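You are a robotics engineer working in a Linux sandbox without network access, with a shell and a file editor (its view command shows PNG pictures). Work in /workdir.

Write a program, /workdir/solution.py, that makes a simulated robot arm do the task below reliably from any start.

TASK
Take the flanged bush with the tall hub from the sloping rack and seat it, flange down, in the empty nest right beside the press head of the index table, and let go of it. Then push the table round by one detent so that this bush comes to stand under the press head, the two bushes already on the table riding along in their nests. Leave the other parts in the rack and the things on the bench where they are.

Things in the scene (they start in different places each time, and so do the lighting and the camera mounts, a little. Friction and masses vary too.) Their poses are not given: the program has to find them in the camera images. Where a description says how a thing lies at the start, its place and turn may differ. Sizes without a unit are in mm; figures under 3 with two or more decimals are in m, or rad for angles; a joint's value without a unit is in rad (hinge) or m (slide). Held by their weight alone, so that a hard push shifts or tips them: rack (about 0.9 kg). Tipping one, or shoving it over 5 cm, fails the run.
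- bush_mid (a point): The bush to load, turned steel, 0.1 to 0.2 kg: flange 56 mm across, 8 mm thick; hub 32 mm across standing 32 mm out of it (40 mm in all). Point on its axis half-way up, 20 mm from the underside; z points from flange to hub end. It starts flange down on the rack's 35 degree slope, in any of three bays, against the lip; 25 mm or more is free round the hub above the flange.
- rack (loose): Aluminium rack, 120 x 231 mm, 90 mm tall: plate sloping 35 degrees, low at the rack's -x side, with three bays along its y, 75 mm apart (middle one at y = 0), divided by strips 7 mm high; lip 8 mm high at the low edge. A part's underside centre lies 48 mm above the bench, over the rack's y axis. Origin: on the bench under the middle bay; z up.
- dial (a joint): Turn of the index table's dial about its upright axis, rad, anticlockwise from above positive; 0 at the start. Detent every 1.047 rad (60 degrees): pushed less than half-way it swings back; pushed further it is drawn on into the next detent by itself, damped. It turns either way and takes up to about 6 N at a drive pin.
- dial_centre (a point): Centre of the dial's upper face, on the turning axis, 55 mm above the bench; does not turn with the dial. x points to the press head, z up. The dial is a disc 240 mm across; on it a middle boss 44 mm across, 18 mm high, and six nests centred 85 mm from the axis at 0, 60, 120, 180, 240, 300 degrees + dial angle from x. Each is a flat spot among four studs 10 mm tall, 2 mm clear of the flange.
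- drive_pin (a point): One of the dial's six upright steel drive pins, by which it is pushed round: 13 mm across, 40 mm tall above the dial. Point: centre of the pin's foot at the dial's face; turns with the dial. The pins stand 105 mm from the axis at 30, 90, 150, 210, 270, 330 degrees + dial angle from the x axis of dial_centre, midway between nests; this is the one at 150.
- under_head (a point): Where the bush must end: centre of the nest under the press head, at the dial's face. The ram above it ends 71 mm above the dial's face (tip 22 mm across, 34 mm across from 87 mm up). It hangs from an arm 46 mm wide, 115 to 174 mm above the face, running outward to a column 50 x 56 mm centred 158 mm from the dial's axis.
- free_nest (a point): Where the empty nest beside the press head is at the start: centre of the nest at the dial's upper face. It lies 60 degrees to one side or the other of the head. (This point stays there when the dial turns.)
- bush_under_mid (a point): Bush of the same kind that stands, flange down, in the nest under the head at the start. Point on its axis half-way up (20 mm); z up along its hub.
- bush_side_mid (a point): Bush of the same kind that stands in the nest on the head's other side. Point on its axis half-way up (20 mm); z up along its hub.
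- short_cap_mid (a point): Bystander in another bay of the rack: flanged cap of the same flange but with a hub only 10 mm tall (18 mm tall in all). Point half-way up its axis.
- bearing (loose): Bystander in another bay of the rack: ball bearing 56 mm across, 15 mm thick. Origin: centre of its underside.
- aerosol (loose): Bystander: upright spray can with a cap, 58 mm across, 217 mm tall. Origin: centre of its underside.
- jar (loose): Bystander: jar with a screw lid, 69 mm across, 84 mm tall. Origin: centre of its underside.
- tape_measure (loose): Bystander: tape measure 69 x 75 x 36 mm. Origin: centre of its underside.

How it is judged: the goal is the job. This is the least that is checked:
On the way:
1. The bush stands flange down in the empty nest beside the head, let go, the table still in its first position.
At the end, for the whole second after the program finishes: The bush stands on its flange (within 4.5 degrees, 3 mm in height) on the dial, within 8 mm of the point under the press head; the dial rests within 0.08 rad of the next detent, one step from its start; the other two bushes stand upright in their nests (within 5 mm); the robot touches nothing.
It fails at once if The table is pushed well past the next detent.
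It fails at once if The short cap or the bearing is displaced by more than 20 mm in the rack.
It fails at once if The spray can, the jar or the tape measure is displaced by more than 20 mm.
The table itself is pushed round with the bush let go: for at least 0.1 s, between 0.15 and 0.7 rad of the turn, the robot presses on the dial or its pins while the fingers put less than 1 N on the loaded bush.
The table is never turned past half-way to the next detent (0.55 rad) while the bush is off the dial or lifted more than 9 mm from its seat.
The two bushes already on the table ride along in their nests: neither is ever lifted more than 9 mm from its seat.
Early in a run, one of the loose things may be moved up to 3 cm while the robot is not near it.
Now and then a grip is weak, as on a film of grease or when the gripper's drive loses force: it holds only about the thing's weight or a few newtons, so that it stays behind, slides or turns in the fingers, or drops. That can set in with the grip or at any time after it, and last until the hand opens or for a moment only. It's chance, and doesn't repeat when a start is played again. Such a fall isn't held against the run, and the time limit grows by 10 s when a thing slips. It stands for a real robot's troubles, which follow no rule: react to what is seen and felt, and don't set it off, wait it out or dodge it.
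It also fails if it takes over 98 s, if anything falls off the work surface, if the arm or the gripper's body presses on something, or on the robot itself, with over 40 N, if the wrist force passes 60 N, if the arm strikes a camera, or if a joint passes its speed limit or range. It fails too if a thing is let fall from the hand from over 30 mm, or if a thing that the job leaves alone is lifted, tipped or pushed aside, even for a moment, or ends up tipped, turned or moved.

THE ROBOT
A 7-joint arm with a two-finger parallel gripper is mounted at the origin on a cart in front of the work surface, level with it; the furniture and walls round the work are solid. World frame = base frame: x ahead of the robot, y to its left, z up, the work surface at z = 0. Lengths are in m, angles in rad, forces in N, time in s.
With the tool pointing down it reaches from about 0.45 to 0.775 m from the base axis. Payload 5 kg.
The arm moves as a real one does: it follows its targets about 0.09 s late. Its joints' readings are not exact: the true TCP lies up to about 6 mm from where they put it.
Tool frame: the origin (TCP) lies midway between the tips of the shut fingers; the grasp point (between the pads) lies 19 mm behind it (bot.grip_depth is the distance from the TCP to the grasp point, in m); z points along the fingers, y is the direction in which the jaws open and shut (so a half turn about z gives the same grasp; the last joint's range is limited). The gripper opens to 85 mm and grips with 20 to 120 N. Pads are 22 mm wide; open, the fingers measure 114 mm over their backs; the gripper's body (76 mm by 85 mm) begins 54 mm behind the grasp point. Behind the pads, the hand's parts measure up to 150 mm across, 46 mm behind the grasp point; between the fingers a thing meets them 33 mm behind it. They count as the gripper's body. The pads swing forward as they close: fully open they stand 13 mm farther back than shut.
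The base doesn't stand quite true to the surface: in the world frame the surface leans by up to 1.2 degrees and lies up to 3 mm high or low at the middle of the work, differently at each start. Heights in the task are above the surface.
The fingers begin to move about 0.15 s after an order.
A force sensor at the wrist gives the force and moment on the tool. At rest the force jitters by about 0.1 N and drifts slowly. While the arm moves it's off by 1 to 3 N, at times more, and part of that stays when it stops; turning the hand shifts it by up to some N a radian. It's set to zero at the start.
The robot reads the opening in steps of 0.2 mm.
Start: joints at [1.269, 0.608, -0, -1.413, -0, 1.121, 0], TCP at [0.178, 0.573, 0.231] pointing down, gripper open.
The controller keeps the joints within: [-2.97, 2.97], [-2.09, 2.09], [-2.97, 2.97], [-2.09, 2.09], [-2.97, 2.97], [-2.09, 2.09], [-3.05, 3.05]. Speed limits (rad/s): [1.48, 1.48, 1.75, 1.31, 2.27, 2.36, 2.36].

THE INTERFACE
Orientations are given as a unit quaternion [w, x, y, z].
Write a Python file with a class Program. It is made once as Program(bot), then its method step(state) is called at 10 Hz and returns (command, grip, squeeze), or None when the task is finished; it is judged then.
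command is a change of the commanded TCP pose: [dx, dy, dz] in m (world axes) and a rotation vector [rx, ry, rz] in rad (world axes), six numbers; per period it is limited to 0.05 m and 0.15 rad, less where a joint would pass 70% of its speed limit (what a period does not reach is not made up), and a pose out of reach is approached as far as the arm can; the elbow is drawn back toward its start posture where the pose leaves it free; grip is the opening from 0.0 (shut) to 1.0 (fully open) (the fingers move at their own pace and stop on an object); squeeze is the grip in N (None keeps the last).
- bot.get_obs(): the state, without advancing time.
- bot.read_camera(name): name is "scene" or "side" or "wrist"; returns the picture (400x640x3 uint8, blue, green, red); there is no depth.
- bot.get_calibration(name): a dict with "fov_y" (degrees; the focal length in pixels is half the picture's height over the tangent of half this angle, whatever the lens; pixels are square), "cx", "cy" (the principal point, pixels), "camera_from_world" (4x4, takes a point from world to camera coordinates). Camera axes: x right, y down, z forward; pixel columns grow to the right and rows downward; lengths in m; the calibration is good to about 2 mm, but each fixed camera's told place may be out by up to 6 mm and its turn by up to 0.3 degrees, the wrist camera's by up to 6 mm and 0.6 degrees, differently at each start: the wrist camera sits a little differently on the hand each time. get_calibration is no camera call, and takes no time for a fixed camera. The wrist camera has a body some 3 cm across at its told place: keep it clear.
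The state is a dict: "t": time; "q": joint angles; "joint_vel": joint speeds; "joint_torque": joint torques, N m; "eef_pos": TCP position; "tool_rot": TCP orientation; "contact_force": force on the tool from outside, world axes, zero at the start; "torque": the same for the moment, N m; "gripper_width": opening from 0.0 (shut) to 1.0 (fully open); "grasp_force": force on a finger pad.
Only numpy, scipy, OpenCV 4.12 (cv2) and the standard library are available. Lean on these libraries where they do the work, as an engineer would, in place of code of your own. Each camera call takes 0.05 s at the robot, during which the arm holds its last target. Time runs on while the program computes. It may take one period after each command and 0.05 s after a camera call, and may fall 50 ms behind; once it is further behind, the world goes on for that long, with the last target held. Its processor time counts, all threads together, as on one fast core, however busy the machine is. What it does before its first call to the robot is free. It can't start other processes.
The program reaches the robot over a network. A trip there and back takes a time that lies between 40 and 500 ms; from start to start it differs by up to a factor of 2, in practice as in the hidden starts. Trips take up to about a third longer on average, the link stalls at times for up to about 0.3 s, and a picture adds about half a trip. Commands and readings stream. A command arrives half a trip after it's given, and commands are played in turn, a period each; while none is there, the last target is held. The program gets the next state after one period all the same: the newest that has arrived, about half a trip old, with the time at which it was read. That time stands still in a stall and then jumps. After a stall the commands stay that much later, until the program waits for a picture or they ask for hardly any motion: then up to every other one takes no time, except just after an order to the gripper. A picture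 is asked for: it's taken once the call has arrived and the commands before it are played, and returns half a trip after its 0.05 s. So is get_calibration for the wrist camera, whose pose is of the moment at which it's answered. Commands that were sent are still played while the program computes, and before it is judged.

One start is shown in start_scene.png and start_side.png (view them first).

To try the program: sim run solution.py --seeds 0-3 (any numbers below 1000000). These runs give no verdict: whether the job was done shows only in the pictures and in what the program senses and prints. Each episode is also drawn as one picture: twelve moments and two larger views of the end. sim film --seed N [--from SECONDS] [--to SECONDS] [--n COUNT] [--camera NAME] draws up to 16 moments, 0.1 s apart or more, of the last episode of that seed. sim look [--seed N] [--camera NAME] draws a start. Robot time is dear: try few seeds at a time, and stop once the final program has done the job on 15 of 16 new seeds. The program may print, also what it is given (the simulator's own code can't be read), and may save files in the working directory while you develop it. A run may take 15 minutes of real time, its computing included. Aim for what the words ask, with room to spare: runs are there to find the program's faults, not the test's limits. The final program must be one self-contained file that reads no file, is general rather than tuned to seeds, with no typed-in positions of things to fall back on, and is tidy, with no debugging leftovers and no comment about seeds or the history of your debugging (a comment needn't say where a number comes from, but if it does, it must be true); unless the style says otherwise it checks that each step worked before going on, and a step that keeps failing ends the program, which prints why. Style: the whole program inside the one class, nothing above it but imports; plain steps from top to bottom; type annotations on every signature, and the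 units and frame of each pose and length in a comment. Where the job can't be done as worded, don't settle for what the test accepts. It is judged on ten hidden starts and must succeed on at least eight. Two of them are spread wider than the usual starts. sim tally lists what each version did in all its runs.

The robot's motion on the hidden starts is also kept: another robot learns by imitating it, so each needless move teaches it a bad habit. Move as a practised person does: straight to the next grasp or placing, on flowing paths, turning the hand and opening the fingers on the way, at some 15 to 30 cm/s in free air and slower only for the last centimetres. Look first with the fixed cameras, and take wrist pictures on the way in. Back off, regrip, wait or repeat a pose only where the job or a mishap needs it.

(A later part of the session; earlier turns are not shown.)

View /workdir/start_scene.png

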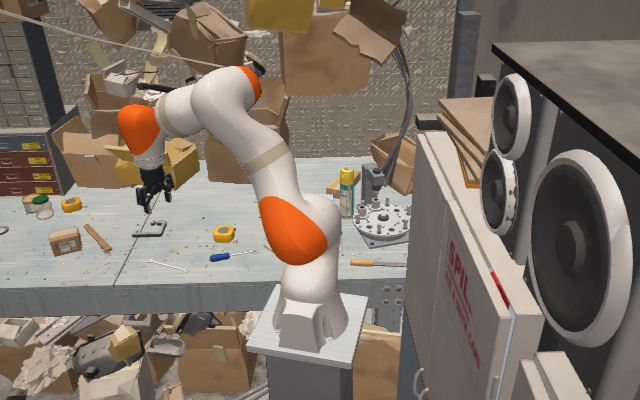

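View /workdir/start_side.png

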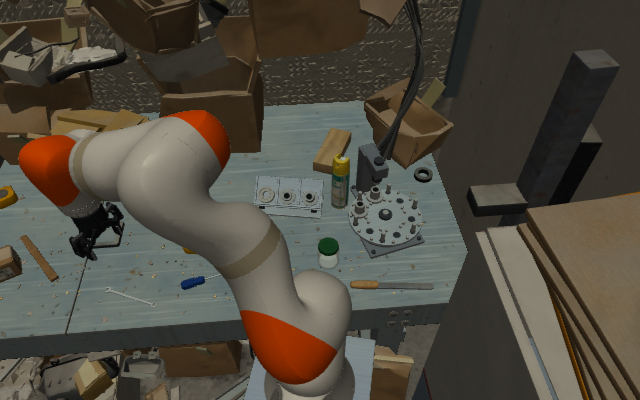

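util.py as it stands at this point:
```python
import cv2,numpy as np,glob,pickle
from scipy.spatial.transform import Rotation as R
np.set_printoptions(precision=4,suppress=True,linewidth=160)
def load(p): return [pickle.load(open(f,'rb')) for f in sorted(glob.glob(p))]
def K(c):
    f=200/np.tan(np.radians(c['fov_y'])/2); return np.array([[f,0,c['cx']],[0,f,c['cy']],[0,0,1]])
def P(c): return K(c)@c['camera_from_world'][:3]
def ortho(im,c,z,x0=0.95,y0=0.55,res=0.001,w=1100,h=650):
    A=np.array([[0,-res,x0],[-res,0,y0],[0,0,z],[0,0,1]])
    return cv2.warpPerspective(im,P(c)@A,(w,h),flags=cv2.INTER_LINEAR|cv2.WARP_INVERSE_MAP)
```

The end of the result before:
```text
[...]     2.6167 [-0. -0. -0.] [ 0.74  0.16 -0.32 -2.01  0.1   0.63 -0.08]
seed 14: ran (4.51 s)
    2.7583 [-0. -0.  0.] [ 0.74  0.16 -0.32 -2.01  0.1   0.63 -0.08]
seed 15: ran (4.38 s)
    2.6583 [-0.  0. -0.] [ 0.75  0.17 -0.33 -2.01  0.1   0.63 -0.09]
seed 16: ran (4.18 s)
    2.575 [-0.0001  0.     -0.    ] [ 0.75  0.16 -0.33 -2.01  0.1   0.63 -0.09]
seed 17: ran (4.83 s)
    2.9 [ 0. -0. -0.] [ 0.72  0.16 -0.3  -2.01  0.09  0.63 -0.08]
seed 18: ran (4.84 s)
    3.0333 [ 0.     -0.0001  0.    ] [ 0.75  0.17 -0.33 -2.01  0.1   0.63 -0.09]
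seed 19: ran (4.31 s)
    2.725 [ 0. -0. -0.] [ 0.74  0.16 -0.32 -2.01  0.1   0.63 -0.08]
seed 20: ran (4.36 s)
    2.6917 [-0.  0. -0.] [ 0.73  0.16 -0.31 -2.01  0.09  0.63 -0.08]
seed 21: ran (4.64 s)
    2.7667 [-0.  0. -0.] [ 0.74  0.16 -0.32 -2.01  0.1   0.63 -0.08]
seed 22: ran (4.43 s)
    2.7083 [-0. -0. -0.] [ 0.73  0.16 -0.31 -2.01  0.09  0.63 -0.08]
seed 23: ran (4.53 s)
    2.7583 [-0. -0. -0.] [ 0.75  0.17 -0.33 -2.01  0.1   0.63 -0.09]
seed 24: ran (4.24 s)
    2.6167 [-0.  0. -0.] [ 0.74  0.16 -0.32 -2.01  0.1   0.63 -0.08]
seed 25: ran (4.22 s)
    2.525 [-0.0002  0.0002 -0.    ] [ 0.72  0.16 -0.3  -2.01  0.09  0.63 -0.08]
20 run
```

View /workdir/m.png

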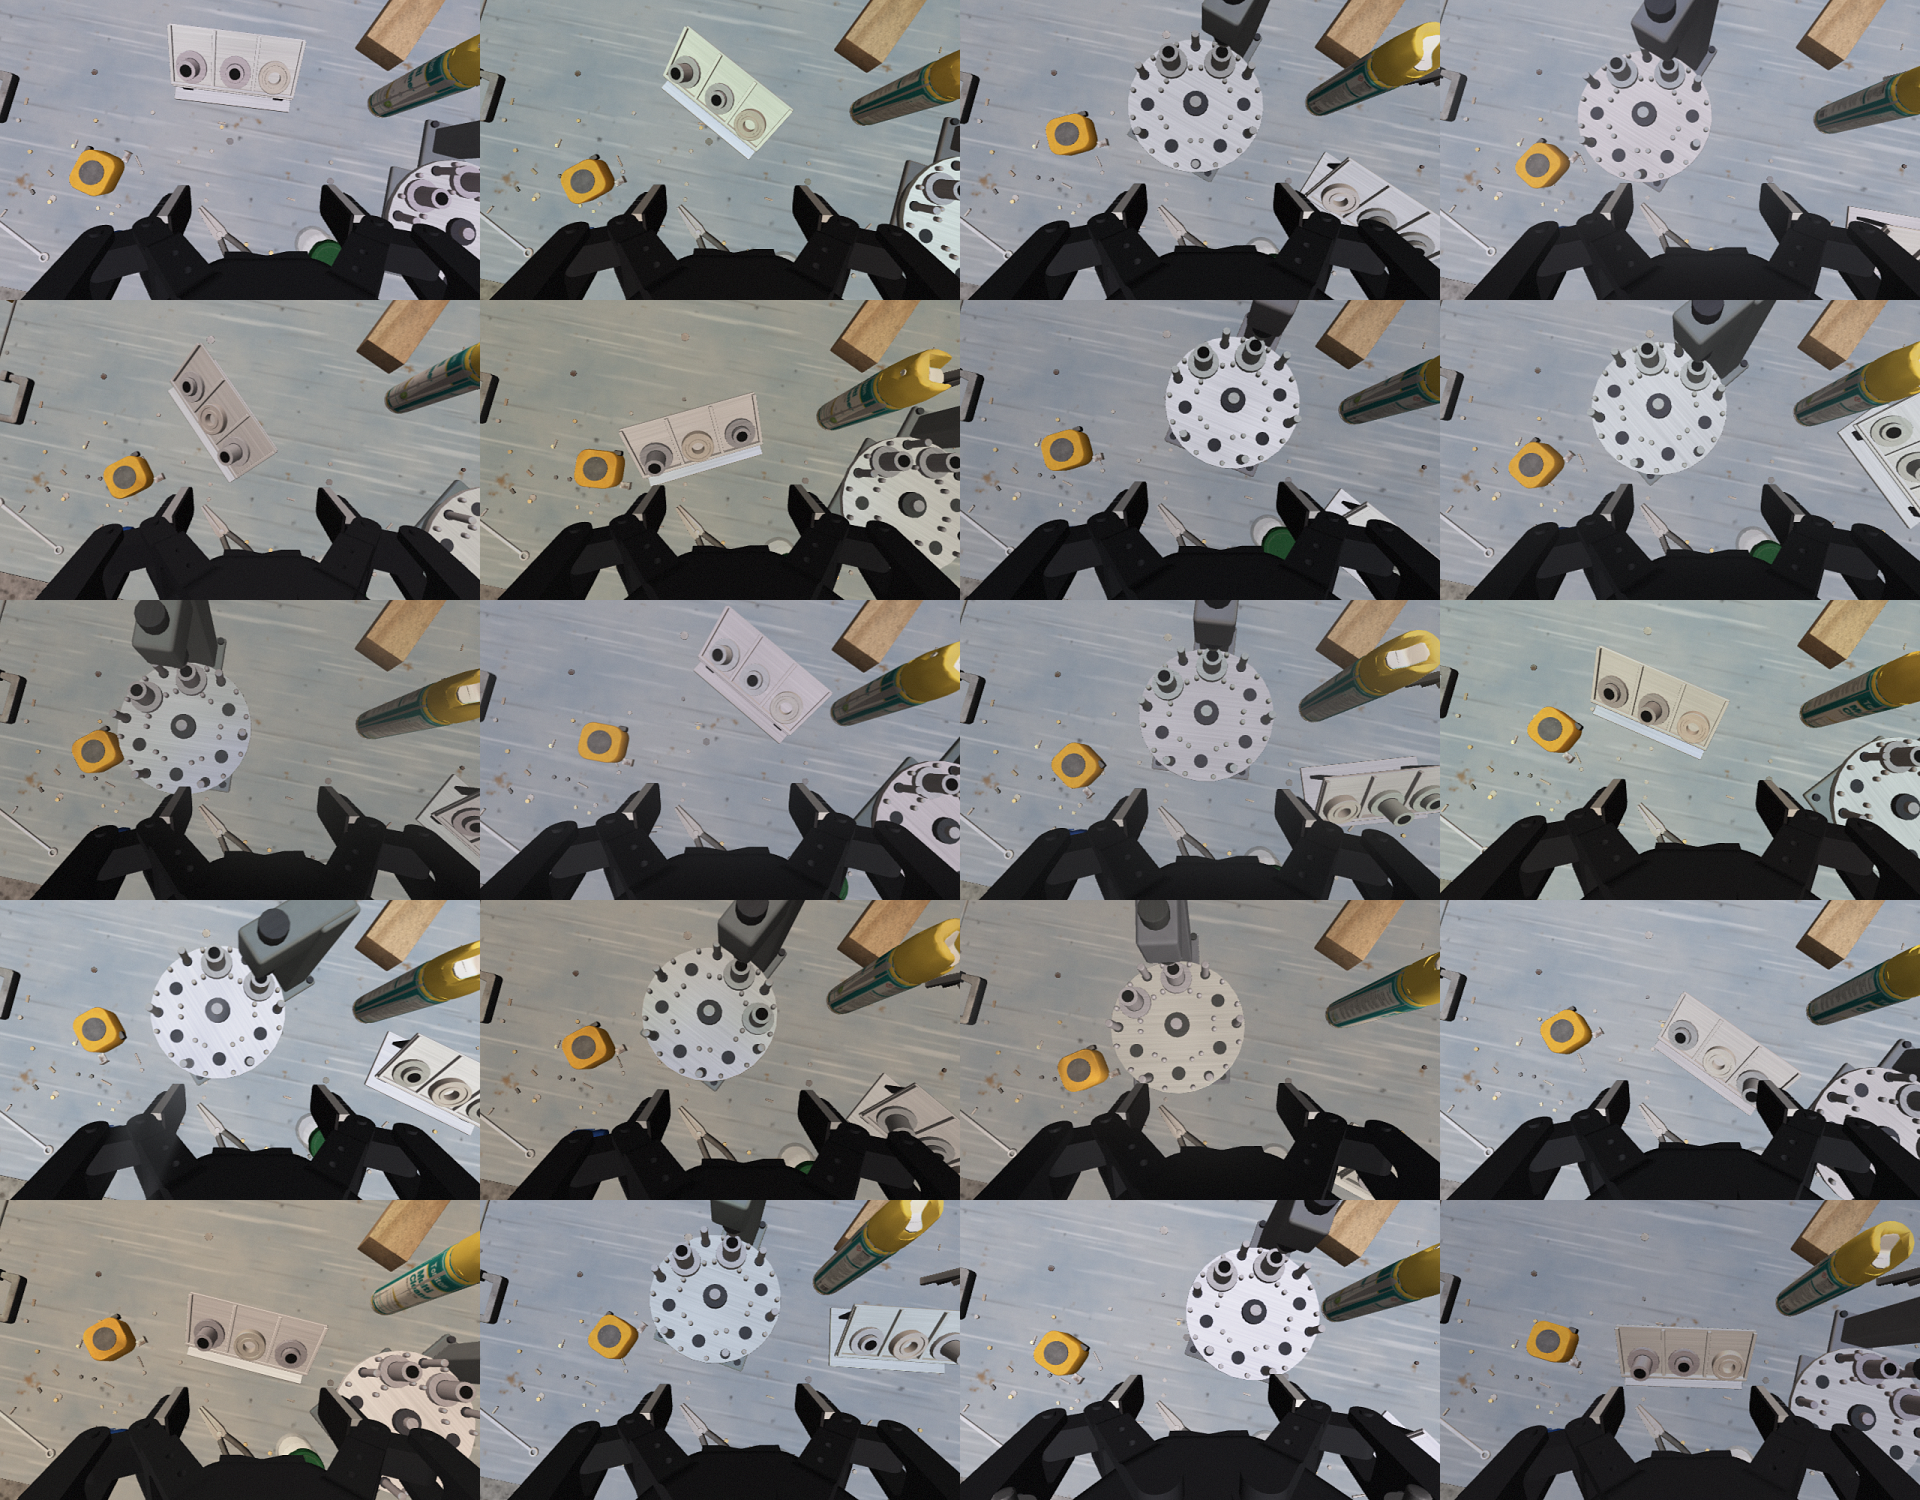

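```bash
cd /workdir; cat > t1.py <<'E'
from util import *
import time
D=load('data/a*')+load('data/b*')
res=0.004
def tmpl(a):
    t=np.full((59*8,59*8),255,np.uint8);c=59*4-.5
    def disc(r,b,rad): cv2.circle(t,(round(c+r*np.cos(b)/res*8),round(c+r*np.sin(b)/res*8)),round(rad/res*8),0,-1)
    disc(0,0,0.022)
    for k in range(6):
        disc(.085,a+k*np.pi/3,.011); disc(.105,a+(k+.5)*np.pi/3,.008)
    return cv2.resize(t,(59,59),interpolation=cv2.INTER_AREA)
M=cv2.circle(np.zeros((59,59),np.uint8),(29,29),29,255,-1)
def find(im,c):
    g=cv2.GaussianBlur(cv2.cvtColor(im,cv2.COLOR_BGR2GRAY),(0,0),0.8)
    A=np.array([[res,0,.25],[0,res,-.6],[0,0,.055],[0,0,1]])
    o=cv2.warpPerspective(g,P(c)@A,(175,300),flags=cv2.INTER_LINEAR|cv2.WARP_INVERSE_MAP)
    best=[]
    for a in np.radians(np.arange(0,60,4)):
        s=np.nan_to_num(cv2.matchTemplate(o,tmpl(a),cv2.TM_CCOEFF_NORMED,mask=M),posinf=0,neginf=0)
        _,m,_,l=cv2.minMaxLoc(s); best.append((m,.25+(l[0]+29)*res,-.6+(l[1]+29)*res,np.degrees(a)))
    return np.array(max(best))
for d in D:
    t=time.process_time()
    print(find(*d['side']),find(*d['views'][0][:2]),round(time.process_time()-t,2))
d=D[0];r=find(*d['views'][0][:2])
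o1=ortho(*d['views'][0][:2],.055,r[1]+.135,r[2]+.135,.0003,900,900)
d=D[12];r=find(*d['views'][0][:2])
o2=ortho(*d['views'][0][:2],.055,r[1]+.135,r[2]+.135,.0003,900,900)
f=[cv2.resize(d['views'][0][0][220:350,180:480],None,fx=3,fy=3,interpolation=cv2.INTER_CUBIC) for d in (D[8],D[18],D[24],D[10])]
f=[(255*(x/255)**.6).astype(np.uint8) for x in f]
cv2.imwrite('m.png',np.vstack([np.hstack([o1,o2]),np.hstack(f[:2]),np.hstack(f[2:])]))
E
python3 t1.py
```

View /workdir/m.png

```text
[ 0.3797  0.574  -0.044  20.    ] [ 0.67   0.514  0.328 32.   ] 0.27
[ 0.6326  0.51   -0.188   0.    ] [0.2801 0.366  0.468  0.    ] 0.27
[0.3918 0.542  0.216  4.    ] [0.5853 0.534  0.216  4.    ] 0.26
[ 0.6757  0.566  -0.144   4.    ] [ 0.3223  0.53    0.348  56.    ] 0.25
[ 0.329  0.618 -0.14  36.   ] [0.6686 0.502  0.336  4.    ] 0.25
[ 0.6357  0.53   -0.176   0.    ] [ 0.3488  0.598   0.204  28.    ] 0.25
[ 0.6747  0.538  -0.14   12.    ] [ 0.3881  0.578   0.396  48.    ] 0.24
[ 0.6666  0.566  -0.204   8.    ] [ 0.3864  0.582   0.372  16.    ] 0.24
[ 0.342  0.498 -0.072 24.   ] [ 0.6802  0.554   0.288  56.    ] 0.25
[ 0.3694  0.462  -0.14   48.    ] [ 0.6533  0.514   0.332  56.    ] 0.25
[ 0.6904  0.526  -0.216  44.    ] [0.2991 0.546  0.372  4.    ] 0.25
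[ 0.6252  0.546  -0.084  56.    ] [ 0.3536  0.526   0.232  56.    ] 0.26
[0.5577 0.59   0.244  4.    ] [0.7119 0.59   0.232  4.    ] 0.26
[ 0.3354  0.63   -0.136  40.    ] [ 0.6905  0.538   0.316  36.    ] 0.26
[ 0.3334  0.546  -0.172  48.    ] [ 0.652  0.478  0.356 16.   ] 0.26
[ 0.6823  0.526  -0.16   44.    ] [ 0.3293  0.626   0.244  20.    ] 0.26
[ 0.5039  0.562   0.272  20.    ] [ 0.6828  0.55    0.264  20.    ] 0.26
[ 0.6627  0.566  -0.14   32.    ] [ 0.4014  0.522   0.324  32.    ] 0.26
[ 0.3275  0.586  -0.188   0.    ] [ 0.6335  0.53    0.312  28.    ] 0.25
[ 0.3677  0.51   -0.064  16.    ] [ 0.6648  0.534   0.292  48.    ] 0.25
[ 0.2965  0.418  -0.196  28.    ] [ 0.6762  0.506   0.304  28.    ] 0.25
[ 0.6437  0.494  -0.12   44.    ] [ 0.3785  0.514   0.256  16.    ] 0.25
[ 0.676  0.494 -0.048 36.   ] [ 0.3656  0.482   0.308  32.    ] 0.26
[0.4011 0.562  0.3    8.    ] [0.6899 0.566  0.296  4.    ] 0.26
[0.6344 0.586  0.184  8.    ] [0.6661 0.586  0.192  8.    ] 0.26
[ 0.6786  0.522  -0.08   12.    ] [ 0.351  0.47   0.228 12.   ] 0.26
```

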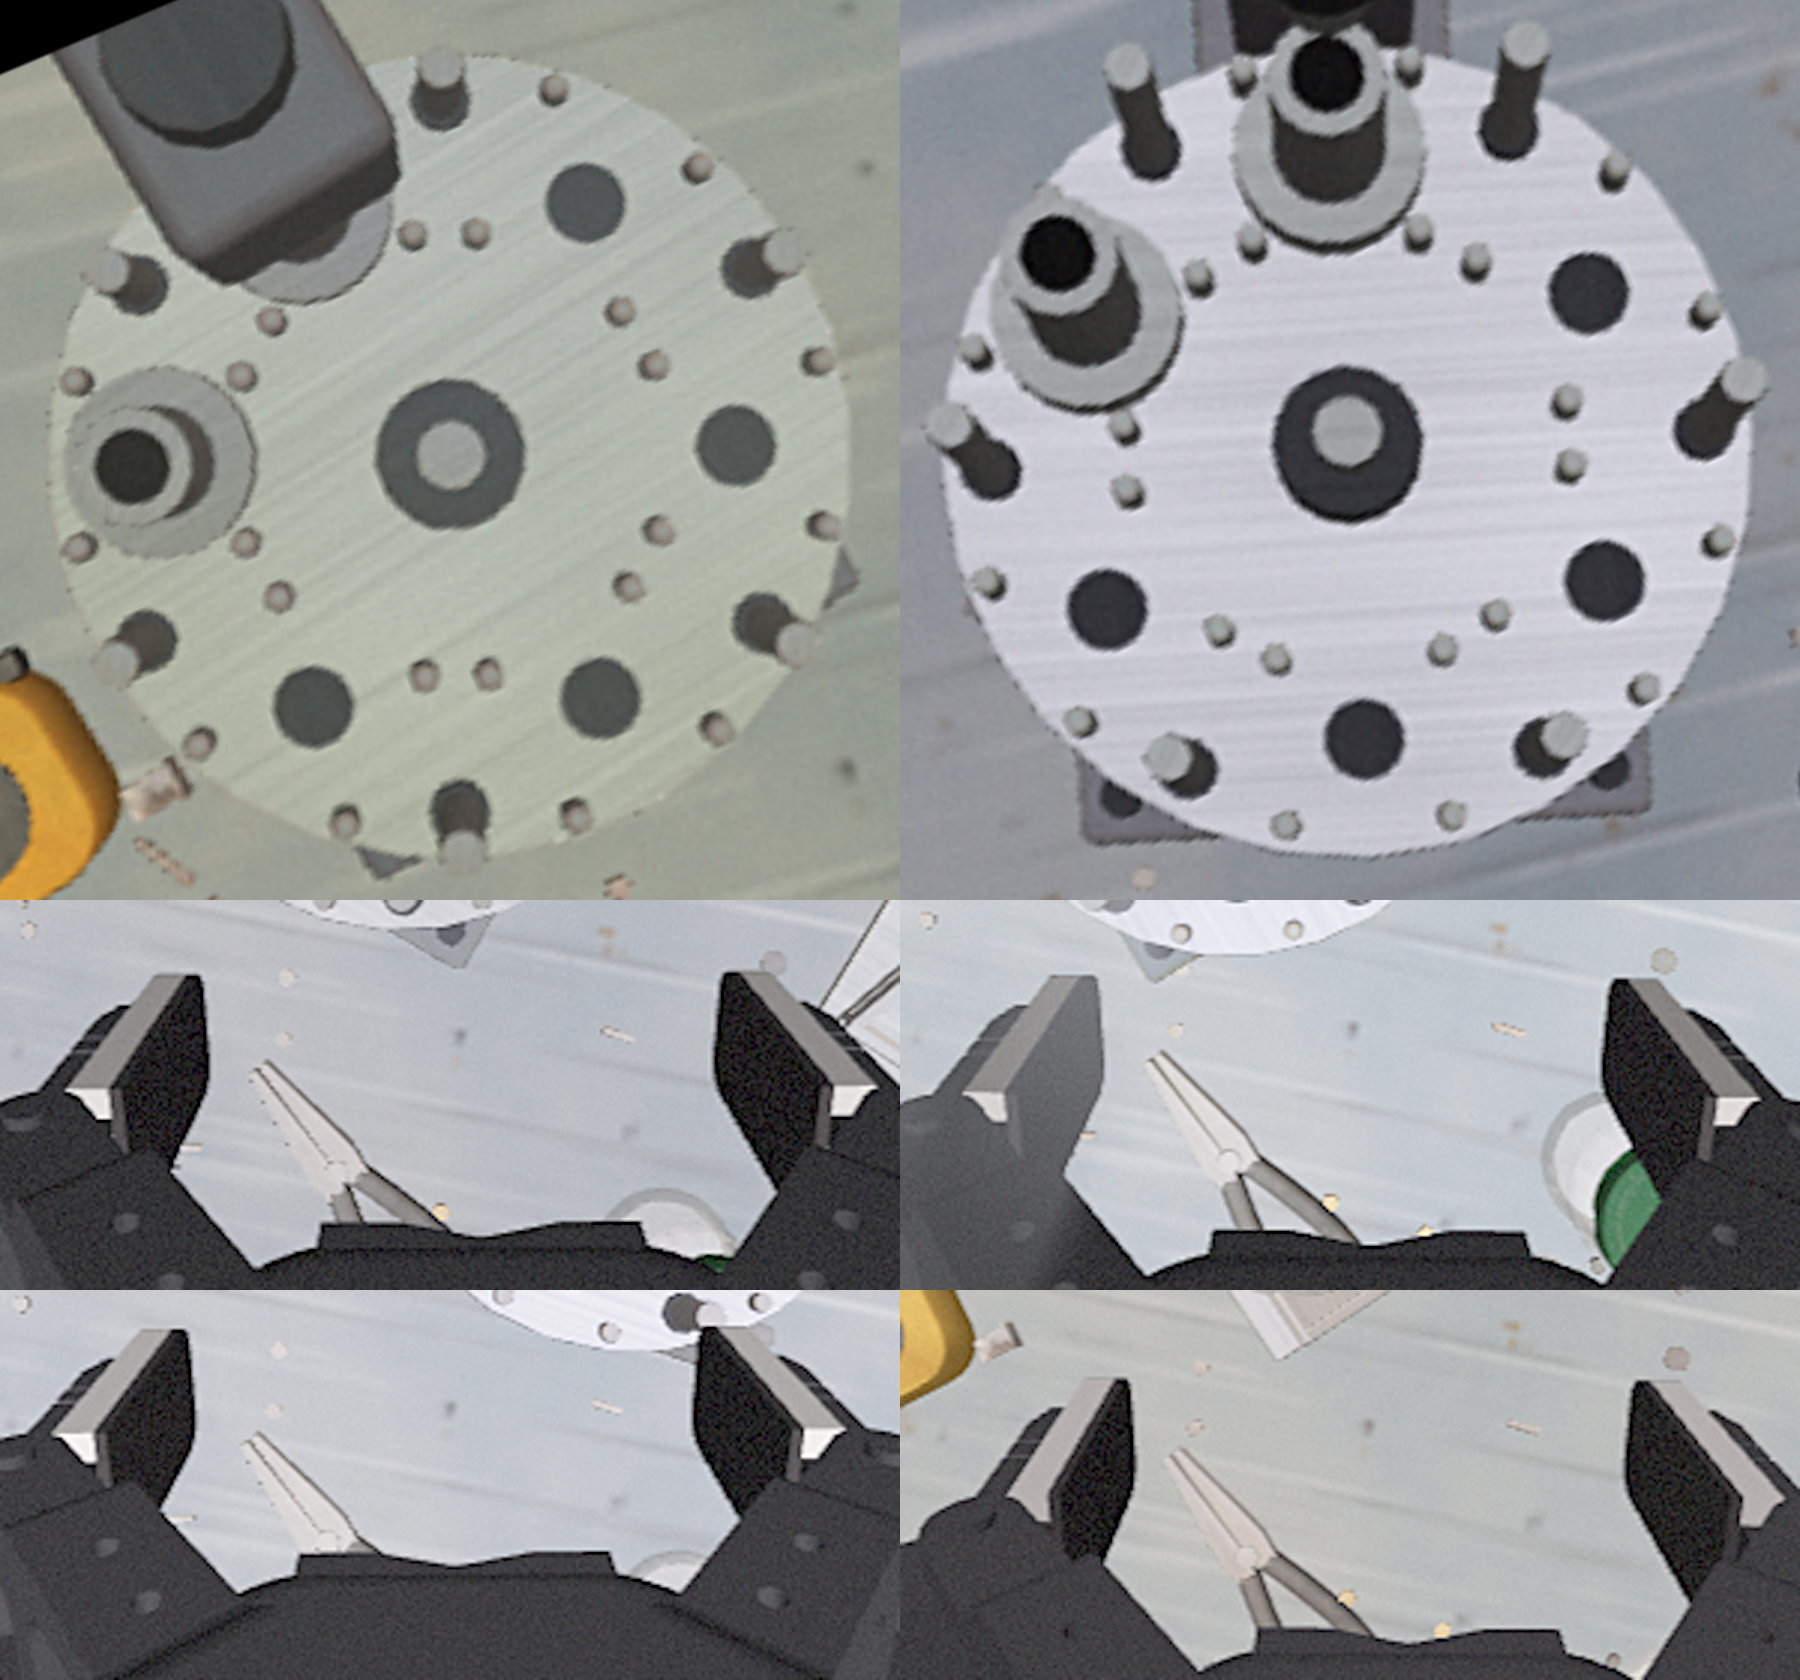

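```bash
cd /workdir; cat > percep.txt <<'E'
    # ------------------------------------------------------------------ geometry

    @staticmethod
    def _pose(rotation: Rotation, position: ArrayLike) -> np.ndarray:
        """4x4 pose, or a stack of them, from a rotation and a position (m)."""
        matrix = rotation.as_matrix()
        pose = np.zeros(matrix.shape[:-2] + (4, 4))
        pose[..., :3, :3], pose[..., :3, 3], pose[..., 3, 3] = matrix, position, 1.0
        return pose

    def _turn(self, angle: ArrayLike, position: ArrayLike = (0.0, 0.0, 0.0)) -> np.ndarray:
        """Pose turned by angle (rad) about z and placed at position (m)."""
        return self._pose(Rotation.from_rotvec(np.multiply.outer(angle, self.UP)), position)

    @staticmethod
    def _apply(matrix: np.ndarray, points: ArrayLike) -> np.ndarray:
        """Points (n x 3, m) taken through a pose or a projection, or through a stack of them."""
        return np.atleast_2d(points) @ np.swapaxes(matrix[..., :3, :3], -1, -2) + matrix[..., None, :3, 3]

    @staticmethod
    def _polar(radius: float, angle: ArrayLike, height: float = 0.0) -> np.ndarray:
        """Points (m) at a radius (m), angle (rad) and height (m) about a frame's z axis."""
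        return np.stack(np.broadcast_arrays(radius * np.cos(angle), radius * np.sin(angle), height), -1)

    # ------------------------------------------------------------------ pictures

    def _view(self, picture: np.ndarray, calibration: dict, camera: np.ndarray) -> SimpleNamespace:
        """A picture with its gradients, seen from the camera pose (world, m)."""
        focal = picture.shape[0] / 2 / np.tan(np.radians(calibration["fov_y"]) / 2)  # pixels
        lens = np.array([[focal, 0, calibration["cx"]], [0, focal, calibration["cy"]], [0, 0, 1]])
        grey = cv2.GaussianBlur(cv2.cvtColor(picture, cv2.COLOR_BGR2GRAY).astype(np.float32), (0, 0), 0.7)
        slope = np.dstack(np.gradient(grey)[::-1])  # grey levels per pixel, along columns and rows
        return SimpleNamespace(picture=picture, grey=grey, slope=slope, focal=focal, eye=camera[:3, 3],
                               projection=lens @ np.linalg.inv(camera)[:3])

    def _pixels(self, view: SimpleNamespace, pose: np.ndarray, points: ArrayLike) -> np.ndarray:
        """Pixels of points (m) given in the frame of a pose (world, m) or of a stack of poses."""
        seen = self._apply(view.projection @ pose, points)
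        return seen[..., :2] / np.maximum(seen[..., 2:], 1e-3)

    @staticmethod
    def _sample(image: np.ndarray, pixels: np.ndarray) -> np.ndarray:
        """Interpolated values at pixels, zero outside the picture."""
        grid = np.atleast_3d(pixels.astype(np.float32)).reshape(len(pixels), -1, 2)
        return cv2.remap(image, grid, None, cv2.INTER_LINEAR).reshape(pixels.shape[:-1] + image.shape[2:])

    def _plan_view(self, view: SimpleNamespace, image: np.ndarray, height: float) -> np.ndarray:
        """The image redrawn on the level plane at height (world, m): columns along x, rows along y."""
        plane = np.array([[self.CELL, 0, self.CORNER[0]], [0, self.CELL, self.CORNER[1]], [0, 0, height], [0, 0, 1]])
        return cv2.warpPerspective(image, view.projection @ plane, self.CELLS,
                                   flags=cv2.INTER_LINEAR | cv2.WARP_INVERSE_MAP)

    def _dark_discs(self, view: SimpleNamespace) -> list[tuple[np.ndarray, float, float]]:
        """Dark ellipses: sight ray (world, per m of depth), depth if it is a bore (m), darkness 0 to 1."""
        discs, centres = [], []
        for level in (60, 40, 85, 25):
            outlines, _ = cv2.findContours((view.grey < level).astype(np.uint8), cv2.RETR_LIST, cv2.CHAIN_APPROX_NONE)
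            for outline in outlines:
                if not 7 <= len(outline) <= 250:
                    continue
                centre, (short, long), _ = cv2.fitEllipse(outline)
                if not 0.4 * long < short or any(np.hypot(*np.subtract(centre, c)) < 3 for c in centres):
                    continue
                if abs(cv2.contourArea(outline) - np.pi / 4 * short * long) > 0.04 * short * long + 1.5:
                    continue
                ring = centre + self._polar(0.62 * long + 1.5, np.linspace(0, 2 * np.pi, 16))[:, :2]
                tones = self._sample(view.grey, np.vstack([centre, ring]))
                darkness = 1 - (tones[0] + 5) / (np.median(tones[1:]) + 5)
                if darkness > 0.45:
                    ray = np.linalg.solve(view.projection[:, :3], [*centre, 1.0])
                    discs.append((ray, view.focal * 2 * self.BORE_RADIUS / (long + 1), darkness))
                    centres.append(centre)
        return discs

    # ------------------------------------------------------------------ edge models
    # An edge model has a row for each point: position (m, the thing's frame), direction of the edge, and
    # +1 / -1 / 0 if the picture is brighter / darker / either on the edge's right, seen from the camera.

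    def _arc(self, centre: ArrayLike, radius: float, sign: int, count: int,
             middle: float = 0.0, half: float = np.pi) -> np.ndarray:
        """Anticlockwise level arc (centre and radius in m) reaching half (rad) either way from middle (rad)."""
        angle = middle + half * np.linspace(-1, 1, 2 * count + 1)[1::2]
        return np.c_[centre + self._polar(radius, angle), self._polar(1.0, angle + np.pi / 2), np.full(count, sign)]

    @staticmethod
    def _line(start: ArrayLike, end: ArrayLike, sign: int, count: int) -> np.ndarray:
        """Straight edge from start to end (m)."""
        along = np.subtract(end, start) / np.linalg.norm(np.subtract(end, start))
        return np.c_[np.linspace(start, end, count), np.tile([*along, sign], (count, 1))]

    def _pad_edges(self) -> np.ndarray:
        """Edges of the fully open finger pads (tool frame, m)."""
        edges = []
        for side in (1, -1):
            inner, outer, tip = 0.0425 * side, 0.049 * side, -0.013
            edges += [self._line((0.008, inner, tip), (-0.008, inner, tip), side, 12),
                      self._line((0.011, outer - 0.001 * side, tip), (0.011, inner + 0.0015 * side, tip), side, 8),
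                      self._line((-0.011, inner, tip - 0.004), (-0.011, inner, tip - 0.018), side, 8),
                      self._line((0.011, inner, tip - 0.034), (0.011, inner, tip - 0.004), side, 12)]
        return np.vstack(edges)

    def _part_edges(self, height: float) -> np.ndarray:
        """Edges of a flanged part of this height (m); origin under the flange, camera on the +x side."""
        top, shoulder = (0, 0, height), (0, 0, 0.008)
        return np.vstack([
            self._arc(top, self.BORE_RADIUS, 1, 24),
            self._arc(top, 0.016, -1, 14, 0.0, 1.3), self._arc(top, 0.016, 0, 8, np.pi, 1.3),
            self._arc(shoulder, 0.016, 1, 12, 0.0, 1.2),
            self._arc(shoulder, 0.028, 0, 20, 0.0, 1.2), self._arc((0, 0, 0), 0.028, 0, 20, 0.0, 1.2),
            self._arc(shoulder, 0.028, 0, 10, 1.9, 0.45), self._arc(shoulder, 0.028, 0, 10, -1.9, 0.45)])

    def _dial_edges(self, view: SimpleNamespace, dial: np.ndarray, empty: ArrayLike) -> np.ndarray:
        """Edges (dial frame, m) of the dial at a pose (world, m); empty lists the empty nests' numbers."""
        eye = self._apply(np.linalg.inv(dial), view.eye)[0]  # dial frame, m
        edges = [self._arc((0, 0, 0), 0.120, -1, 90)]
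        feet = [(np.zeros(3), 0.022, 12)]  # centre, radius, number of points
        feet += [(pin, 0.009, 8) for pin in self._polar(self.PIN_CIRCLE, self.DETENT * (np.arange(6) + 0.5))]
        for nest in self._polar(self.NEST_CIRCLE, self.DETENT * np.asarray(empty)):
            edges.append(self._arc(nest, 0.012, 1, 24))
        for centre, radius, count in feet:
            edges.append(self._arc(centre, radius, 1, count, np.arctan2(*(eye - centre)[1::-1]), 1.3))
        return np.vstack(edges)

    def _edge_slopes(self, view: SimpleNamespace, pose: np.ndarray, edges: np.ndarray,
                     offsets: ArrayLike = (0.0,)) -> tuple[np.ndarray, np.ndarray, np.ndarray]:
        """Pixels and normals of the edges at a pose (world, m), and their contrast at offsets (pixels) across."""
        pixels = self._pixels(view, pose, edges[:, :3])
        along = self._pixels(view, pose, edges[:, :3] + 1e-4 * edges[:, 3:6]) - pixels
        normals = along[..., ::-1] * [-1, 1] / (np.linalg.norm(along, axis=-1, keepdims=True) + 1e-9)
        probes = pixels[..., None, :] + np.reshape(offsets, (-1, 1)) * normals[..., None, :]
        slopes = (self._sample(view.slope, probes) * normals[..., None, :]).sum(-1)
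        return pixels, normals, np.where(edges[:, 6:] == 0, np.abs(slopes), slopes * edges[:, 6:])

    def _best_of(self, view: SimpleNamespace, poses: np.ndarray, edges: np.ndarray) -> np.ndarray:
        """Of a stack of poses (world, m), the one at which the edges lie best on the picture's."""
        slopes = self._edge_slopes(view, poses, edges, (-0.8, 0.8))[2].max(-1)
        return poses[np.tanh(slopes / 10).mean(-1).argmax()]

    def _fit(self, view: SimpleNamespace, guess: np.ndarray, edges: np.ndarray, spread: ArrayLike,
             reaches: tuple[float, ...]) -> tuple[np.ndarray, float]:
        """Pose (world, m) that lays the edges on the picture's, and the share of them that were found there.

        spread is how far the guess may be out along (m) and about (rad) its own axes; reaches are the
        distances (pixels) to search across the edges, one for each round.
        """
        def posed(change: np.ndarray) -> np.ndarray:
            return guess @ self._pose(Rotation.from_rotvec((change * spread)[3:]), (change * spread)[:3])

        def misses(change: np.ndarray) -> np.ndarray:
            across = ((self._pixels(view, posed(change), edges[found, :3]) - targets[found]) * normals[found]).sum(-1)
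            return np.r_[across, 0.3 * change]

        change, share = np.zeros(6), 0.0
        for reach in reaches:
            offsets = np.arange(-reach, reach + 0.1, 0.5)
            pixels, normals, slopes = self._edge_slopes(view, posed(change), edges, offsets)
            peak = (slopes * np.exp(-(offsets / reach) ** 2))[:, 1:-1].argmax(1)
            before, at, after = (slopes[np.arange(len(edges)), peak + k] for k in range(3))
            bend = np.maximum(2 * at - before - after, 1e-3)
            shift = offsets[peak + 1] + 0.5 * np.clip((after - before) / (2 * bend), -1.5, 1.5)
            targets, found = pixels + shift[:, None] * normals, at > 2.5
            result = least_squares(misses, change, loss="cauchy", f_scale=reach / 4, max_nfev=8, ftol=1e-3)
            change, share = result.x, np.sum(np.abs(result.fun[:-6]) < 0.8) / len(edges)
        return posed(change), share

    # ------------------------------------------------------------------ finding things

    def _find_pads(self, view: SimpleNamespace, tool: np.ndarray) -> np.ndarray | None:
        """Pose (world, m) at which the open hand appears in a wrist picture, near the tool pose (world, m)."""
        edges = self._pad_edges()
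        shifts = np.mgrid[-9:10:1.5, -9:10:1.5, -9:10:3].reshape(3, -1).T / 1000  # tool frame, m
        guess = self._best_of(view, tool @ self._turn(np.zeros(len(shifts)), shifts), edges)
        seen, share = self._fit(view, guess, edges, [0.005] * 3 + [0.002] * 3, (3, 2))
        return seen if share > 0.6 else None

    def _find_can(self, view: SimpleNamespace) -> np.ndarray | None:
        """Foot of the spray can (world, m): a yellow cap over a body with teal print."""
        hsv = cv2.cvtColor(view.picture, cv2.COLOR_BGR2HSV)
        cap = self._plan_view(view, cv2.inRange(hsv, (21, 150, 50), (35, 255, 255)), 0.195)
        body = self._plan_view(view, cv2.inRange(hsv, (75, 110, 25), (100, 255, 255)), 0.09)
        cap, body = (cv2.GaussianBlur(mask / np.float32(255), (0, 0), 0.02 / self.CELL) for mask in (cap, body))
        _, score, _, cell = cv2.minMaxLoc(cap * (body > 0.03))
        return np.r_[self.CORNER + self.CELL * np.array(cell), 0.0] if score > 0.25 else None

    def _find_dial(self, view: SimpleNamespace) -> tuple[np.ndarray, int] | None:
        """Pose of dial_centre (world, m) and the side of the free nest: +1 anticlockwise of the head, else -1."""
        plan = self._plan_view(view, view.grey, self.DIAL_HEIGHT).astype(np.uint8)
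        half = int(0.118 / self.CELL)
        grid = np.dstack(np.meshgrid(*[np.arange(-half, half + 1) * self.CELL] * 2))  # about the axis, m
        disc = (np.linalg.norm(grid, axis=-1) <= 0.118).astype(np.uint8)
        radii = np.r_[0.022, [0.012] * 6, [0.008] * 6]  # of the dark marks: boss, nest spots, pin feet, m
        matches = []
        for angle in np.arange(0, self.DETENT, self.DETENT / 15):
            nests = angle + self.DETENT * np.arange(6)
            marks = np.vstack([np.zeros(3), self._polar(self.NEST_CIRCLE, nests),
                               self._polar(self.PIN_CIRCLE, nests + self.DETENT / 2)])[:, :2]
            outside = (np.linalg.norm(grid[:, :, None] - marks, axis=-1) - radii).min(-1)
            pattern = np.uint8(255 * np.clip(outside / self.CELL + 0.5, 0, 1))
            scores = cv2.matchTemplate(plan, pattern, cv2.TM_CCOEFF_NORMED, mask=disc)
            _, score, _, cell = cv2.minMaxLoc(np.nan_to_num(scores, posinf=0, neginf=0))
            matches.append((score, angle, cell))
        score, angle, cell = max(matches)
        if score < 0.52:
            return None
        dial = self._turn(angle, np.r_[self.CORNER + self.CELL * (np.array(cell) + half), self.DIAL_HEIGHT])
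        dial, _ = self._fit(view, dial, self._dial_edges(view, dial, range(6)),
                            [0.005, 0.005, 0.002, 0.002, 0.002, 0.05], (3, 2))

        # The two neighbouring nests that show no spot hold the bushes; the dark grey press stands at one of them.
        spots = self._spots(view, dial)
        first = int(np.argmin(spots + np.roll(spots, -1)))
        press = np.vstack([np.linspace((0.085, 0, 0.08), (0.085, 0, 0.14), 6),
                           np.linspace((0.135, 0, 0.02), (0.135, 0, 0.14), 8)])  # dial frame, m
        choices = []
        for nest, side in ((first, -1), (first + 1, 1)):
            pose = dial @ self._turn(nest * self.DETENT)
            pixels = np.clip(self._pixels(view, pose, press), 0, np.array(view.grey.shape[::-1]) - 1)
            colours = self._sample(view.picture, pixels).astype(float)
            choices.append((np.mean(colours.mean(1) + 2 * np.ptp(colours, axis=1)), side, pose))
        print('   ',spots.round(2),[round(c[0]) for c in choices])
        _, side, pose = min(choices, key=lambda choice: choice[0])
        return pose, side

    def _spots(self, view: SimpleNamespace, dial: np.ndarray) -> np.ndarray:
        """How plainly each of the six nests shows the dark spot of an empty one (0 to 1); dial: world, m."""
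        nests = dial @ self._turn(self.DETENT * np.arange(6))
        around = np.linspace(0, 2 * np.pi, 16, endpoint=False)
        inner, outer = (self._sample(view.grey, self._pixels(view, nests, self._polar(radius, around)
                                                             + [self.NEST_CIRCLE, 0, 0]))
                        for radius in (0.007, 0.019))
        return np.clip(1 - (np.quantile(inner, 0.9, axis=1) + 5) / (np.quantile(outer, 0.2, axis=1) + 5), 0, 1)

    def _find_rack(self, view: SimpleNamespace, dial: np.ndarray) -> np.ndarray | None:
        """Pose (world, m) midway between the bores of bush and cap, x up the slope; dial: world, m."""
        bores = []
        for ray, depth, darkness in self._dark_discs(view):
            level_depth = (0.072 - view.eye[2]) / ray[2]  # to the bores' mean height, m
            point = view.eye + level_depth * ray
            if (0.7 < depth / level_depth < 1.5 and np.linalg.norm(point - dial[:3, 3]) > 0.16
                    and 0.42 < np.hypot(*point[:2]) < 0.8):
                bores.append((point, darkness))
        pairs = [(min(one[1], other[1]), one[0], other[0]) for one, other in combinations(bores, 2)
                 if 0.055 < np.linalg.norm(one[0] - other[0]) < 0.165]
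        print('   ',[round(float(p[0]),2) for p in pairs])
        if not pairs:
            return None
        _, one, other = max(pairs, key=lambda pair: pair[0])
        middle, across = (one + other) / 2, np.cross(one - other, self.UP)
        across *= np.sign(across @ middle)
        return self._turn(np.arctan2(across[1], across[0]), middle)

    def _facing(self, origins: np.ndarray, axes: np.ndarray, eye: np.ndarray) -> np.ndarray:
        """Poses (world, m) at the origins with z along the axes and x on the side of the eye (world, m)."""
        y = np.cross(axes, eye - origins)
        y /= np.linalg.norm(y, axis=-1, keepdims=True)
        return self._pose(Rotation.from_matrix(np.stack([np.cross(y, axes), y, axes], -1)), origins)

    def _find_bush(self, view: SimpleNamespace, others: np.ndarray) -> np.ndarray | None:
        """Pose (world, m; origin under the flange) of a tall bush that is not at one of the other places (world, m)."""
        lean = np.mgrid[-0.9:0.91:0.075, -0.9:0.91:0.075, 0:1].reshape(3, -1).T  # rad
        axes = Rotation.from_rotvec(lean[np.linalg.norm(lean, axis=1) < 0.91]).apply(self.UP)
        best, best_share = None, 0.6
        for ray, depth, _ in self._dark_discs(view):
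            top = view.eye + depth * ray
            if not 0.0 < top[2] < 0.15 or np.linalg.norm(others[:, :2] - top[:2], axis=1).min() < 0.03:
                continue
            fits = []
            for height in (self.BUSH_HEIGHT, self.CAP_HEIGHT):
                edges = self._part_edges(height)
                poses = np.vstack([self._facing(view.eye + scale * depth * ray - height * axes, axes, view.eye)
                                   for scale in (0.96, 1.0, 1.04)])
                fits.append(self._fit(view, self._best_of(view, poses, edges), edges,
                                      [0.01] * 3 + [0.1, 0.1, 0.001], (3, 2, 1.5)))
            (pose, share), (_, cap_share) = fits
            print('   ',top.round(3),round(share,2),round(cap_share,2),pose[:3,3].round(4),np.degrees(np.arccos(pose[2,2])).round(1))
            if share > max(cap_share, best_share):
                best, best_share = pose, share
        return best
E
cat > head.txt <<'E'
from itertools import combinations
from types import SimpleNamespace
import cv2
import numpy as np
from numpy.typing import ArrayLike
from scipy.optimize import least_squares
from scipy.spatial.transform import Rotation
class Program:
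    UP=np.array([0,0,1.]);CELL=.004;CORNER=np.array([.25,-.6]);CELLS=(175,300)
    BORE_RADIUS=.010;PIN_CIRCLE=.105;NEST_CIRCLE=.085;DETENT=np.pi/3;DIAL_HEIGHT=.055;BUSH_HEIGHT=.04;CAP_HEIGHT=.018
E
cat head.txt percep.txt > pp.py
cat > t2.py <<'E'
from util import *
from pp import Program
import time
p=Program()
D=load('data/a*')+load('data/b*')
def mk(im,c): return p._view(im,c,np.linalg.inv(c['camera_from_world']))
def tool(o): return p._pose(R.from_quat(o['tool_rot'],scalar_first=True),o['eef_pos'])
def draw(im,v,T,e,z=3):
    for q in p._pixels(v,T,e[:,:3]): cv2.circle(im,tuple(np.round((q+.5)*z-.5).astype(int)),1,(0,0,255),-1)
if __name__=='__main__':
  E=[];ims=[]
  for d in D:
    im,c,o=d['views'][0];v=mk(im,c);T=tool(o)
    S=p._find_pads(v,T)
    if S is None: print('none');S=T
    e=np.linalg.inv(T)@S;E.append(np.r_[e[:3,3]*1000,R.from_matrix(e[:3,:3]).as_rotvec(degrees=True)])
    print(E[-1].round(2),p._fit(v,S,p._pad_edges(),[.005]*3+[.002]*3,(2,))[1])
    b=cv2.resize(im,None,fx=3,fy=3,interpolation=cv2.INTER_CUBIC);draw(b,v,S,p._pad_edges());ims.append(b[660:1000,540:1440])
  print(np.mean(E,0),np.std(E,0))
  cv2.imwrite('m.png',np.vstack([np.hstack(ims[i:i+2]) for i in (6,8,18,24)]))
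E
python3 t2.py
```

View /workdir/m.png

```text
none
[ 0.  0. -0. -0. -0. -0.] 0.05
none
[ 0. -0.  0. -0.  0. -0.] 0.25
none
[ 0. -0.  0. -0.  0.  0.] 0.5
[-5.16  1.52 -0.09 -3.37 -0.04 -1.24] 0.625
[ 6.08  2.2   1.88 -0.   -1.09  0.9 ] 0.6625
none
[ 0. -0.  0.  0.  0.  0.] 0.4375
[-2.68  2.54 -5.38  0.02 -7.29 -0.31] 0.6625
[-4.34 -1.26 -2.37 -0.14 -8.02  0.23] 0.7125
none
[ 0. -0. -0.  0.  0.  0.] 0.5125
none
[-0.  0.  0. -0. -0.  0.] 0.2
[-7.34  2.39  0.76 -0.53 -7.74  0.01] 0.6125
[-5.1  -2.96  1.82  0.06 -6.64 -0.31] 0.7
none
[ 0.  0. -0.  0. -0. -0.] 0.4375
none
[ 0. -0.  0. -0.  0. -0.] 0.125
none
[ 0.  0. -0. -0. -0.  0.] 0.2625
none
[-0. -0. -0.  0.  0. -0.] 0.2125
none
[ 0.  0.  0. -0. -0.  0.] 0.45
none
[ 0.  0. -0. -0.  0.  0.] 0.2625
none
[ 0. -0.  0.  0. -0. -0.] 0.275
none
[-0. -0. -0. -0. -0.  0.] 0.35
none
[-0. -0. -0.  0. -0. -0.] 0.4125
none
[ 0. -0.  0.  0.  0. -0.] 0.375
none
[ 0.  0. -0. -0. -0.  0.] 0.375
[-4.24  1.56  0.59  0.3  -5.88 -0.07] 0.6625
none
[ 0. -0.  0. -0.  0. -0.] 0.1875
none
[ 0. -0.  0. -0. -0. -0.] 0.1375
[-0.876   0.2302 -0.1071 -0.1402 -1.4113 -0.0303] [2.5383 1.0865 1.2716 0.6566 2.8104 0.3147]
```

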